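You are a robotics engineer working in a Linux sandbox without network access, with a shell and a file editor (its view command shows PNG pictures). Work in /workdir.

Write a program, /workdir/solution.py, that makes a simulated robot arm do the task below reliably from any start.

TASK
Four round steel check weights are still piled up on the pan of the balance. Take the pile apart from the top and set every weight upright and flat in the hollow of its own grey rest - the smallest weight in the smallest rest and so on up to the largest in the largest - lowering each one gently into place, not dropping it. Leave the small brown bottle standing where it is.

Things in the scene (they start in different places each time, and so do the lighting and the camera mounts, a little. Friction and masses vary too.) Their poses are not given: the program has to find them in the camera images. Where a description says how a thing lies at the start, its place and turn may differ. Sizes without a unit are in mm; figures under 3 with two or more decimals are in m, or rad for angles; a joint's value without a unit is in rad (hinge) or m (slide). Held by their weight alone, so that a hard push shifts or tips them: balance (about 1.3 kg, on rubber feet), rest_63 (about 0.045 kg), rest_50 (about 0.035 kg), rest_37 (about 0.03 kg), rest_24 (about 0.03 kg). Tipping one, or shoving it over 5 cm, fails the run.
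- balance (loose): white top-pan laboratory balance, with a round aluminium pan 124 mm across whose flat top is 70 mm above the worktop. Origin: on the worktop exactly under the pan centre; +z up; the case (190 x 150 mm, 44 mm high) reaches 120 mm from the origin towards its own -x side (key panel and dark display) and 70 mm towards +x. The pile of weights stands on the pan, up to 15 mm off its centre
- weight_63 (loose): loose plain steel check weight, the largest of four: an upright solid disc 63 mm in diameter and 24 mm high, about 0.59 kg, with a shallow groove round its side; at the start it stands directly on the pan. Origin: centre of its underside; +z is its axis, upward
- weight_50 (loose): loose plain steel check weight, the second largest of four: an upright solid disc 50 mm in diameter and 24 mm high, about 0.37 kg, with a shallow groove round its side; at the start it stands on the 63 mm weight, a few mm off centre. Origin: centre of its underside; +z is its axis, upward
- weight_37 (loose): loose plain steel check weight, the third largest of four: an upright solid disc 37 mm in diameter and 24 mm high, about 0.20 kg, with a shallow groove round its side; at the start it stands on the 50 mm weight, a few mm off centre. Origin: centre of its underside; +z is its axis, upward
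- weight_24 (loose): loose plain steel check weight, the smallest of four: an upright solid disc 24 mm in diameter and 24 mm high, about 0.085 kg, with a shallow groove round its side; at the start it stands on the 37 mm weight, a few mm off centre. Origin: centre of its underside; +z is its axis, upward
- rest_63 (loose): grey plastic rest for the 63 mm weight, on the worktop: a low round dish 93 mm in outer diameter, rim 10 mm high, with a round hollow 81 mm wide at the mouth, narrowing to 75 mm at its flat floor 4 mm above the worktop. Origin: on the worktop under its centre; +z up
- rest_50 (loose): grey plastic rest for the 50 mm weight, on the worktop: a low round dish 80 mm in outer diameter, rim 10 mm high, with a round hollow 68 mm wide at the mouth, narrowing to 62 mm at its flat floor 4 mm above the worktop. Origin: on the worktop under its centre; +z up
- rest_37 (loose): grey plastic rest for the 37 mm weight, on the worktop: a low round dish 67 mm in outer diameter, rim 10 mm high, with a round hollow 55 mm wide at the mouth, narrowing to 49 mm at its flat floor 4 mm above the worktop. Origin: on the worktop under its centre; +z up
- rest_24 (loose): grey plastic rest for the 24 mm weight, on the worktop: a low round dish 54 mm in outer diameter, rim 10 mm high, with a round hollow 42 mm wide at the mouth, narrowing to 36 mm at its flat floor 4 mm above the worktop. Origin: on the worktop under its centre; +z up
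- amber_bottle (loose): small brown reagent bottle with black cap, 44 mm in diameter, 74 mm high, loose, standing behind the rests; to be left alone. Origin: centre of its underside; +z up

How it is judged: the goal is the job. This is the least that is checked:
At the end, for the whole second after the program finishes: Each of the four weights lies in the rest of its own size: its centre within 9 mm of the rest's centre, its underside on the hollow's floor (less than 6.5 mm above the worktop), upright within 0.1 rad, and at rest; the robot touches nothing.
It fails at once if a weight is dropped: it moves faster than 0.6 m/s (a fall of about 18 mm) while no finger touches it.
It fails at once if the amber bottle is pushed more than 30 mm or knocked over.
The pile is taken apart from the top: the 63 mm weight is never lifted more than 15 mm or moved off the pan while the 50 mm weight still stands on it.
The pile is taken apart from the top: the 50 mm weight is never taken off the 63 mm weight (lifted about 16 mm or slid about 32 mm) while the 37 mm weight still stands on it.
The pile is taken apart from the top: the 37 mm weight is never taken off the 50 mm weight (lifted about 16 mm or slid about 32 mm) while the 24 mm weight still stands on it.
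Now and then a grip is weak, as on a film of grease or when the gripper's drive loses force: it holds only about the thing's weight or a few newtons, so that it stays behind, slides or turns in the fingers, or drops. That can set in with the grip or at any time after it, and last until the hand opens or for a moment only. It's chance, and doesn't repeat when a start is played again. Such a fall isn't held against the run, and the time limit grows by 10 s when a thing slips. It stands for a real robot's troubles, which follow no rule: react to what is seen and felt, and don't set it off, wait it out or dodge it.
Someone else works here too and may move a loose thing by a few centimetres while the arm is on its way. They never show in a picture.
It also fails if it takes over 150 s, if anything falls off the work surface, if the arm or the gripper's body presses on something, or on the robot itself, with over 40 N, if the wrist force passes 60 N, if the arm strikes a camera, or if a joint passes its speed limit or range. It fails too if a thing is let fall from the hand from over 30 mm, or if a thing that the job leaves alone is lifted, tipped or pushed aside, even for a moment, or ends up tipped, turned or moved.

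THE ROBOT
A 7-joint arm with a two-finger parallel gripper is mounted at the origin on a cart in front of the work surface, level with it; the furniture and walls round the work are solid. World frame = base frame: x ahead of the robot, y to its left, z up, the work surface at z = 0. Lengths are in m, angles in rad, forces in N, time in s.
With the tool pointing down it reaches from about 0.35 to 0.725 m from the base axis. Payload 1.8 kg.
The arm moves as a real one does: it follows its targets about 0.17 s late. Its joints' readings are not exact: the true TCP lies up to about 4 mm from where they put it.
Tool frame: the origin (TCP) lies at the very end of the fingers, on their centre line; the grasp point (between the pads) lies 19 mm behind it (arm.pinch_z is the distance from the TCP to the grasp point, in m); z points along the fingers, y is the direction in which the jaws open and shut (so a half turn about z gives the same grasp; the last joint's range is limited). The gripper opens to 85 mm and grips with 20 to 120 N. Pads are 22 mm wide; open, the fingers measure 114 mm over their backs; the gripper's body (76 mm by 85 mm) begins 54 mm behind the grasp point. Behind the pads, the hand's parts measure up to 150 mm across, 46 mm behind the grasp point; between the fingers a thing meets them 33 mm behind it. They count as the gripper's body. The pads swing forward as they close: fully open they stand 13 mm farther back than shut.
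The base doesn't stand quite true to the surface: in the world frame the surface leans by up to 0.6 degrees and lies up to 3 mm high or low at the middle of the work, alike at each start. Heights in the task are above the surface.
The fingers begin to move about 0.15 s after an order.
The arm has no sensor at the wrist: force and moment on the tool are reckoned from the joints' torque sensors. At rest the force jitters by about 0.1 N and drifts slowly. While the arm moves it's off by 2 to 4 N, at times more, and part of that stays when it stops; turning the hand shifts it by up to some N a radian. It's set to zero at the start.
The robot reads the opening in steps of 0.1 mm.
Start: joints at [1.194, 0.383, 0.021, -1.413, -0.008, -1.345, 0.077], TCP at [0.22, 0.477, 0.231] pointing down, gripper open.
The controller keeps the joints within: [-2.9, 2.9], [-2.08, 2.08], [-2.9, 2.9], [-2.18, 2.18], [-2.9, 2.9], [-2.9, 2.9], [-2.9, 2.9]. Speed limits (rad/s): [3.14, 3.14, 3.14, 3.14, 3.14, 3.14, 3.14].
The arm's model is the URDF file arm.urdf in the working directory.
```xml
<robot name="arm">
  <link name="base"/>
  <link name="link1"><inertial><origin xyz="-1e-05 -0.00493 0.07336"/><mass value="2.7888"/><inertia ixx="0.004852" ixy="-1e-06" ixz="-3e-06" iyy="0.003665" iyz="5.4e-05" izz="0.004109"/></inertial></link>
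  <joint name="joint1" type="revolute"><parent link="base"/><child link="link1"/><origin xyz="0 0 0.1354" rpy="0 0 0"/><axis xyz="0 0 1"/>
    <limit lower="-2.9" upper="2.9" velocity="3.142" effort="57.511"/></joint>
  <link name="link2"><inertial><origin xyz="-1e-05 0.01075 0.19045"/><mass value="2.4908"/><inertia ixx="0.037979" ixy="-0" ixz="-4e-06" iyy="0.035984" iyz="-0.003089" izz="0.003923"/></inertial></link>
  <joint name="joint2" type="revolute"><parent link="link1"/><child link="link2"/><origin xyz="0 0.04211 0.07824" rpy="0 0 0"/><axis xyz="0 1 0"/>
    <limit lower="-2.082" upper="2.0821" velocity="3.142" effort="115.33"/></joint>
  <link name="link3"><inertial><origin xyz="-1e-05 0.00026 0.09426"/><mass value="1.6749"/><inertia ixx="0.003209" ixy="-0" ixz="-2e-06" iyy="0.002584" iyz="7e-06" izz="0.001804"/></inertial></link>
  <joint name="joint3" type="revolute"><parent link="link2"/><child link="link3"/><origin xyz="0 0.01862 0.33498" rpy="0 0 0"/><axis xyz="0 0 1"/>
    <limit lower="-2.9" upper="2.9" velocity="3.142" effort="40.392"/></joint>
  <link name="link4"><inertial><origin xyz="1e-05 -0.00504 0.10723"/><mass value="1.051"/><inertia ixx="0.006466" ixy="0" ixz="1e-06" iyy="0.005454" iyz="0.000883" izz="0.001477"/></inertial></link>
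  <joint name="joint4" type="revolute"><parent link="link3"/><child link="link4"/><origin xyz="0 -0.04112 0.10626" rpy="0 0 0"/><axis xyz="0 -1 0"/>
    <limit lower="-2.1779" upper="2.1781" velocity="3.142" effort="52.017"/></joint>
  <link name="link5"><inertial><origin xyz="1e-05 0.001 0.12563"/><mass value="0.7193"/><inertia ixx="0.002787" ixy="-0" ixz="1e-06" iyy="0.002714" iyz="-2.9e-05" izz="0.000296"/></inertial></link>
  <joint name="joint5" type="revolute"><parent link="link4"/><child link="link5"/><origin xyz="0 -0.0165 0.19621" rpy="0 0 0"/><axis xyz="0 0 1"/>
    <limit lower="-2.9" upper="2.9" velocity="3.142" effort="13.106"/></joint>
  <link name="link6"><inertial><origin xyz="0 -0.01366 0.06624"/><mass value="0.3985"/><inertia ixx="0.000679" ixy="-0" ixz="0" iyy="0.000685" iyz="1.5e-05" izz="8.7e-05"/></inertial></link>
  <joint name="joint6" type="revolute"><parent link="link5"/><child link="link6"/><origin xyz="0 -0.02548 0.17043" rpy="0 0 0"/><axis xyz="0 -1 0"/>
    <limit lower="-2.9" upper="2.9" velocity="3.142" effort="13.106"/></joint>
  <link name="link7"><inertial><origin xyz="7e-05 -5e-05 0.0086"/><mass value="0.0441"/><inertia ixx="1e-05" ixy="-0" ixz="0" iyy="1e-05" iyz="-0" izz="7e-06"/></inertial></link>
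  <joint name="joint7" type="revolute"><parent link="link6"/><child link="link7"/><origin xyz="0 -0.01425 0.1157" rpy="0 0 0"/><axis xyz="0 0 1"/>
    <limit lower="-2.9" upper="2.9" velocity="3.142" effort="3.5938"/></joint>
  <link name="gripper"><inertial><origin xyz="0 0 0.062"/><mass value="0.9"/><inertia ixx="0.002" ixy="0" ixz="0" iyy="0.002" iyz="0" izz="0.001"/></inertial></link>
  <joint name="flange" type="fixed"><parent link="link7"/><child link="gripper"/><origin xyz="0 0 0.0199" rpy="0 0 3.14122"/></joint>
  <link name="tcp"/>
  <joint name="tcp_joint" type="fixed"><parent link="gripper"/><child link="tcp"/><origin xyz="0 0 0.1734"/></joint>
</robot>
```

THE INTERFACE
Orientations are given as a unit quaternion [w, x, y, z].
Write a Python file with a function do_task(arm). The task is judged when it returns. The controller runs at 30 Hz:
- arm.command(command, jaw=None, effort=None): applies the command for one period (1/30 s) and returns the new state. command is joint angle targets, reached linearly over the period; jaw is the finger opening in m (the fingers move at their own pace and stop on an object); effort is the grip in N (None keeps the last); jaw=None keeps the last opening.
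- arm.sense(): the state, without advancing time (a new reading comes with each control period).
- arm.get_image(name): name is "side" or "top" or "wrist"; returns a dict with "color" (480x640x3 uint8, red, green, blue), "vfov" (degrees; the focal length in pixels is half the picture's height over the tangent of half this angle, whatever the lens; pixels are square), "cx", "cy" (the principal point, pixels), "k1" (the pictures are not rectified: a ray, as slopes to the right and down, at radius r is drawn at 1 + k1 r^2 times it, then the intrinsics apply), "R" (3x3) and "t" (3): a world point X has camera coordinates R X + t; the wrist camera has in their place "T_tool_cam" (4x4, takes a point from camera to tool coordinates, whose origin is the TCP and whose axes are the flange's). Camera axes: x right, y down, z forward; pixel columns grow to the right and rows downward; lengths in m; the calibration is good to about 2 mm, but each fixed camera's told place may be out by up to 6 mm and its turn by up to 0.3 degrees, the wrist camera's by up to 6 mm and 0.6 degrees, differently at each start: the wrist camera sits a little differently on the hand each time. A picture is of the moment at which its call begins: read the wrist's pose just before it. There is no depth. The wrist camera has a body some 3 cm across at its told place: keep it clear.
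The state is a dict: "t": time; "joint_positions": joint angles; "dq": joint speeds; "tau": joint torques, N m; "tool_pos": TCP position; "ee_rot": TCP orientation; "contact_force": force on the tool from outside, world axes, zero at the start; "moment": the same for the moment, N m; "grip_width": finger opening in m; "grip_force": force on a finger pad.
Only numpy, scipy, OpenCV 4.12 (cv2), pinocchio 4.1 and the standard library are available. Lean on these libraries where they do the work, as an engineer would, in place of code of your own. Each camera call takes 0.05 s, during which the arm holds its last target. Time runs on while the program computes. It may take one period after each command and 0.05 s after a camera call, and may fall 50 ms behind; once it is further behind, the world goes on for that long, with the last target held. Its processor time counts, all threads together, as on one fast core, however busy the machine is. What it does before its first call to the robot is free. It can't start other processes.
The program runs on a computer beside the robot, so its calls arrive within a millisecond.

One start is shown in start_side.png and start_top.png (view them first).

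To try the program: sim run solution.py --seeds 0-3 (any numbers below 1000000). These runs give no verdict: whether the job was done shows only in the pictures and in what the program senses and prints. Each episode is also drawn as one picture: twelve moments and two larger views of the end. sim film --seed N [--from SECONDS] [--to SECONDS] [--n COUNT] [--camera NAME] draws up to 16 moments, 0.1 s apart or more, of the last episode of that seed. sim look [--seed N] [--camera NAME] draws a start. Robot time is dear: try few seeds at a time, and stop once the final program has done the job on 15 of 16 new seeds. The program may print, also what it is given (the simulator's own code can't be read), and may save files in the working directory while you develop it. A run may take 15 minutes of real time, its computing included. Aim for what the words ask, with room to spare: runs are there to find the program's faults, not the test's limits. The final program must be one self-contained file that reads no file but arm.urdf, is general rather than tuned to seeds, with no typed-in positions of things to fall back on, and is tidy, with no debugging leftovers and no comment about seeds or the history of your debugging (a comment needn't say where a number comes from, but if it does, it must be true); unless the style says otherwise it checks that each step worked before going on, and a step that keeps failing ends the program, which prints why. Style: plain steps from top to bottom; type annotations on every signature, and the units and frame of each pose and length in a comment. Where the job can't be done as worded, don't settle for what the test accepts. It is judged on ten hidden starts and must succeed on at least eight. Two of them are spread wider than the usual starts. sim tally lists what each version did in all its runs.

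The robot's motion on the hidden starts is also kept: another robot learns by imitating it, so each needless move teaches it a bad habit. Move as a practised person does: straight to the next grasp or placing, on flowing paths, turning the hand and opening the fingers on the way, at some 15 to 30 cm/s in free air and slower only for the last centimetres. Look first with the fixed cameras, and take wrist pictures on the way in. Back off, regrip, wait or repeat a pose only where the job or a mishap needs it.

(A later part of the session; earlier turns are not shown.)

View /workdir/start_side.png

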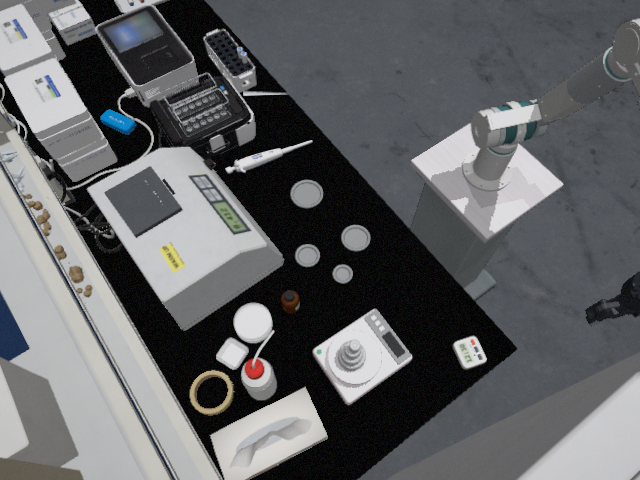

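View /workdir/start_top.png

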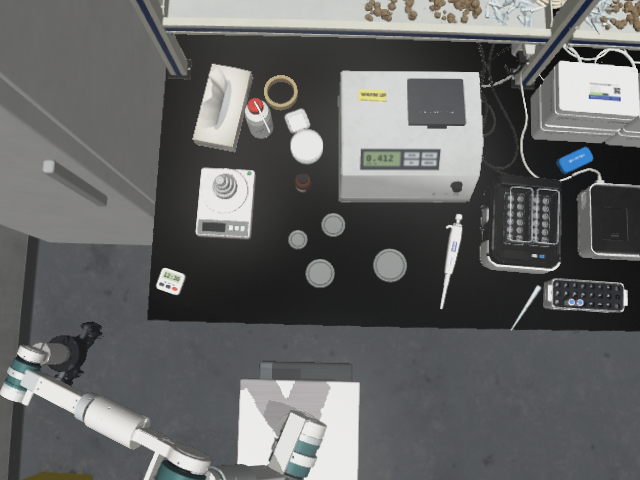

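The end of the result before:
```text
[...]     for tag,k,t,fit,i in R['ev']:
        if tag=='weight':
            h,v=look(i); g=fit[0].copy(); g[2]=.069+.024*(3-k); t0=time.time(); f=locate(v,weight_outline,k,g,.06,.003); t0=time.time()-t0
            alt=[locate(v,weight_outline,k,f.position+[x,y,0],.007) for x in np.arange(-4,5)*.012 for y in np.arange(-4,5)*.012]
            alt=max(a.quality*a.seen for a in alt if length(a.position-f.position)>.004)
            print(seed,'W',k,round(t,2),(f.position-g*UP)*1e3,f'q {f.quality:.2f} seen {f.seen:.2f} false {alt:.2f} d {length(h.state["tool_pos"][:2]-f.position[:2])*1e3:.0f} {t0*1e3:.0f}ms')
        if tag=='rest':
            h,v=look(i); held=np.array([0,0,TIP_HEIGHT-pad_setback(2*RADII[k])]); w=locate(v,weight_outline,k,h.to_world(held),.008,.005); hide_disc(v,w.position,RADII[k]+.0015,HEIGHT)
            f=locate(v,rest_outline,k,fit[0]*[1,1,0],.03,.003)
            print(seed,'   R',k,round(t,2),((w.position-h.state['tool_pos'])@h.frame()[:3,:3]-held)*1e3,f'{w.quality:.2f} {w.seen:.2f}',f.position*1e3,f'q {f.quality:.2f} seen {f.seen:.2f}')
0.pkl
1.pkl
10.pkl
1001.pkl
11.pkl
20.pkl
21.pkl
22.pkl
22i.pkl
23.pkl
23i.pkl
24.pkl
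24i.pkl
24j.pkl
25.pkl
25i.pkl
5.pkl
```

```bash
cd /workdir; sed -n 776,846p solution.py; echo ......; sed -n 1100,1200p solution.py; cat sh.py tr.py
```

View /workdir/pics/film_41_1001.png

```text
    def aim(view: View) -> Optional[Array]:
        fit = locate(view, WEIGHT_SHAPES[k], scene.weights[k], 0.06 if on_pile(scene, k) else 0.02)
        if fit.score() < (0.62 if on_pile(scene, k) else 0.42):
            return None
        marks.append(any(marks) or top_is_up(view, fit.position))
        note_weight(scene, k, fit.position)
        return grasp_point(k, fit.position)

    def set_jaw_on_the_way() -> None:
        if hand.state["tool_pos"][2] > min(start_height + 0.02, scene.weights[k][2] + HEIGHT + 0.01):
            hand.jaw = opening(k)

    target = grasp_point(k, scene.weights[k])
    if length(target - hand.goal[:3]) < 0.008:  # still there after a grip that did not hold
        hand.add(target - hand.goal[:3], 0.35)
        marks.append(any(marks) or top_is_up(hand.look(), scene.weights[k]))
    else:
        head_for(target)
        if not approach(hand, head_for, aim, set_jaw_on_the_way):
            raise Mishap(f"{NAMES[k]} is not where it was")
    settle_round(hand, k)
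    return any(marks)


def settle_round(hand: Hand, k: int) -> None:
    """Let the descent round weight k run out, stopping if the fingers meet anything."""
    free_force = hand.state["contact_force"][2]
    while length(hand.left()) > 0.001 or hand.state["tool_pos"][2] - hand.goal[2] > 0.006:
        hand.step()
        if hand.state["contact_force"][2] - free_force > 10.0:
            hand.halt()
            raise Mishap(f"the fingers struck something at {NAMES[k]}")


def glance_round(hand: Hand, scene: Scene, k: int) -> None:
    """From the grasp of weight k, look whether the balance, rest k or the bottle has been moved."""
    if on_pile(scene, k):
        pan = locate(hand.look(), pan_outline, scene.weights[3] * [1, 1, 0], 0.03)
        if pan.quality > 0.45:
            scene.balance = pan.position * [1, 1, 0]
    views = [fixed_view(hand.arm, "top"), fixed_view(hand.arm, "side")]
    rest = agreed_position([locate(view, REST_SHAPES[k], scene.rests[k], 0.07) for view in views])
    if rest is not None:
        scene.rests[k] = rest
    bottle = find_bottle(views)
    if bottle is not None and (scene.bottle is None or length(bottle - scene.bottle) > 0.016):
        scene.bottle = bottle


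def grip(hand: Hand, k: int, width: float, meanwhile: Optional[Callable[[], None]] = None) -> None:
    """Close the fingers on weight k, which measures `width` (m) between them."""
    hand.jaw, hand.load, end = 0.0, width, hand.clock + 1.0
    hand.step()
    if meanwhile:
        meanwhile()
    while hand.state["grip_force"] < 0.8 * GRIP and hand.clock < end:
        hand.step()
    if not holds(hand) or hand.state["grip_force"] < 0.8 * GRIP:
        raise Mishap(f"the fingers have no firm hold of {NAMES[k]}")


def check_grip(hand: Hand, k: int, gripped_at: Array) -> None:
    """Raise if weight k is lost, or if the grip fails while the TCP is still at `gripped_at` (m)."""
    if hand.state["grip_force"] < 0.6 * GRIP and length(hand.state["tool_pos"] - gripped_at) < 0.004:
        hand.halt()
        hand.wait(0.3)
        raise Mishap(f"the grip on {NAMES[k]} went weak before it was lifted")
    if not holds(hand):
        raise Mishap(f"{NAMES[k]} slipped from the fingers")


......

    start, (spot, yaw) = hand.state["tool_pos"], clear_spot(hand, scene, k)
    above = start[2] - scene.weights[k][2]  # m, the TCP over the weight's lowest point
    load = arc(RADII[k], above, 0.0, np.pi, 9, "in").points
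    hand_yaw = yaw - by_ends * np.sign(yaw - np.arctan2(spot[1], spot[0])) * np.pi / 2
    travel(hand, height_map(scene, k), np.vstack([hand_points(hand.load), load]),
           np.r_[spot + UP * (above + HOVER), hand_yaw, 0.0], 0.018)
    while hand.strokes:
        hand.step()
        check_grip(hand, k, start)
    hand.add(-UP * (HOVER - 0.007), 0.7)
    set_down(hand)
    scene.weights[k] = spot
    if by_ends:
        reach_for_lying(hand, scene, k, yaw, 2 * RADII[k])

    hand.jaw = opening(k)
    hand.wait(0.3)
    view = hand.look()
    fit = locate(view, partial(lying_outline, k, yaw) if lying else WEIGHT_SHAPES[k], spot, 0.012, 0.002)
    if fit.quality < 0.45:
        raise Mishap(f"{NAMES[k]} did not stay as it was set down")
    spot = fit.position
    if lying:
        quarter_turn(hand, k, spot, lying=True, forwards=top_is_ahead(view, spot + UP * RADII[k], yaw))
    else:
        quarter_turn(hand, k, spot, lying=False, forwards=True)
        quarter_turn(hand, k, spot, lying=True, forwards=True)
    scene.weights[k] = spot
    hand.add(UP * 0.05, 0.7)
    hand.add(np.r_[0, 0, 0, 0, -hand.goal[4]], abs(hand.goal[4]) / LEAN_SPEED + RAMP, 0.2)
    hand.finish()


# ---------------------------------------------------------------- the job


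def put_away(hand: Hand, scene: Scene, k: int) -> None:
    """Bring weight k into its rest, starting over from wherever a mishap leaves it."""
    heading = None  # rad: of the weight's axis, while it lies on its side
    for _ in range(TRIES):
        try:
            if heading is not None or not reach_for(hand, scene, k):
                stand_up(hand, scene, k, heading)
                if not reach_for(hand, scene, k):
                    raise Mishap(f"{NAMES[k]} is not right side up")
            if length((scene.weights[k] - scene.rests[k])[:2]) < 0.008 and is_seated(hand, scene, k):
                return  # it slipped into its rest by itself
            grip(hand, k, 2 * RADII[k], meanwhile=partial(glance_round, hand, scene, k))
            carry(hand, scene, k)
            set_down(hand)
            scene.weights[k] = scene.rests[k] + UP * REST_FLOOR
            if is_seated(hand, scene, k):
                return
            raise Mishap(f"{NAMES[k]} is not seated in its rest")
        except Mishap as mishap:
            print(f"At {hand.state['t']:.1f} s {mishap}.")
            found = search(hand, scene, k)
            scene.weights[k], heading = found.position, found.heading
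    raise GiveUp(f"{NAMES[k]} is not in its rest after {TRIES} tries")


def do_task(arm: Any) -> None:
    """Look, then put the weights away one by one from the top of the pile."""
    model = pin.buildModelFromUrdf("arm.urdf")
    try:
        mount = calibrate_wrist_camera(arm)
        scene = survey(arm)
        hand = Hand(arm, model, mount)
        for k in range(4):
            put_away(hand, scene, k)
        hand.add(UP * 0.05, 0.7)
        hand.finish()
        print("All four weights stand in their rests.")
    except GiveUp as reason:
        print(f"Stopped: {reason}.")
import sys,pickle,cv2,numpy as np
R=pickle.load(open(f'runs/{sys.argv[1]}.pkl','rb')); t0,t1=float(sys.argv[2]),float(sys.argv[3]); full=len(sys.argv)>4
I=[(s['t'],(r['color'] if r['color'].ndim==3 else cv2.imdecode(r['color'],1))[...,::-1]) for n,s,r in R['im'] if n=='wrist' and t0<=s['t']<=t1]
o=[]
for t,im in I:
    im=im.copy() if full else cv2.resize(im[150:400,150:410],None,fx=1.2,fy=1.2); cv2.putText(im,f'{t:.2f}',(5,20),0,.6,(0,255,0),2); o.append(im)
n=3 if full else 6
while len(o)%n: o.append(o[0]*0)
cv2.imwrite('pics/w.png',np.vstack([np.hstack(o[i:i+n]) for i in range(0,len(o),n)]))
import sys,pickle,numpy as np,pinocchio as pin
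np.set_printoptions(precision=1,suppress=True,linewidth=220)
M=pin.buildModelFromUrdf('arm.urdf');D=M.createData()
R=pickle.load(open(f'runs/{sys.argv[1]}.pkl','rb')); t0,t1=float(sys.argv[2]),float(sys.argv[3]); st=int(sys.argv[4]) if len(sys.argv)>4 else 1
for q,j,s in [l for l in R['log'] if t0<=l[2]['t']<=t1][::st]:
    pin.framesForwardKinematics(M,D,q); print(f"{s['t']:.2f}",D.oMf[M.getFrameId('tcp')].translation*1e3,s['tool_pos']*1e3,s['contact_force'],f"jaw {j*1e3:.0f} {s['grip_width']*1e3:.1f} {s['grip_force']:.0f}")
```

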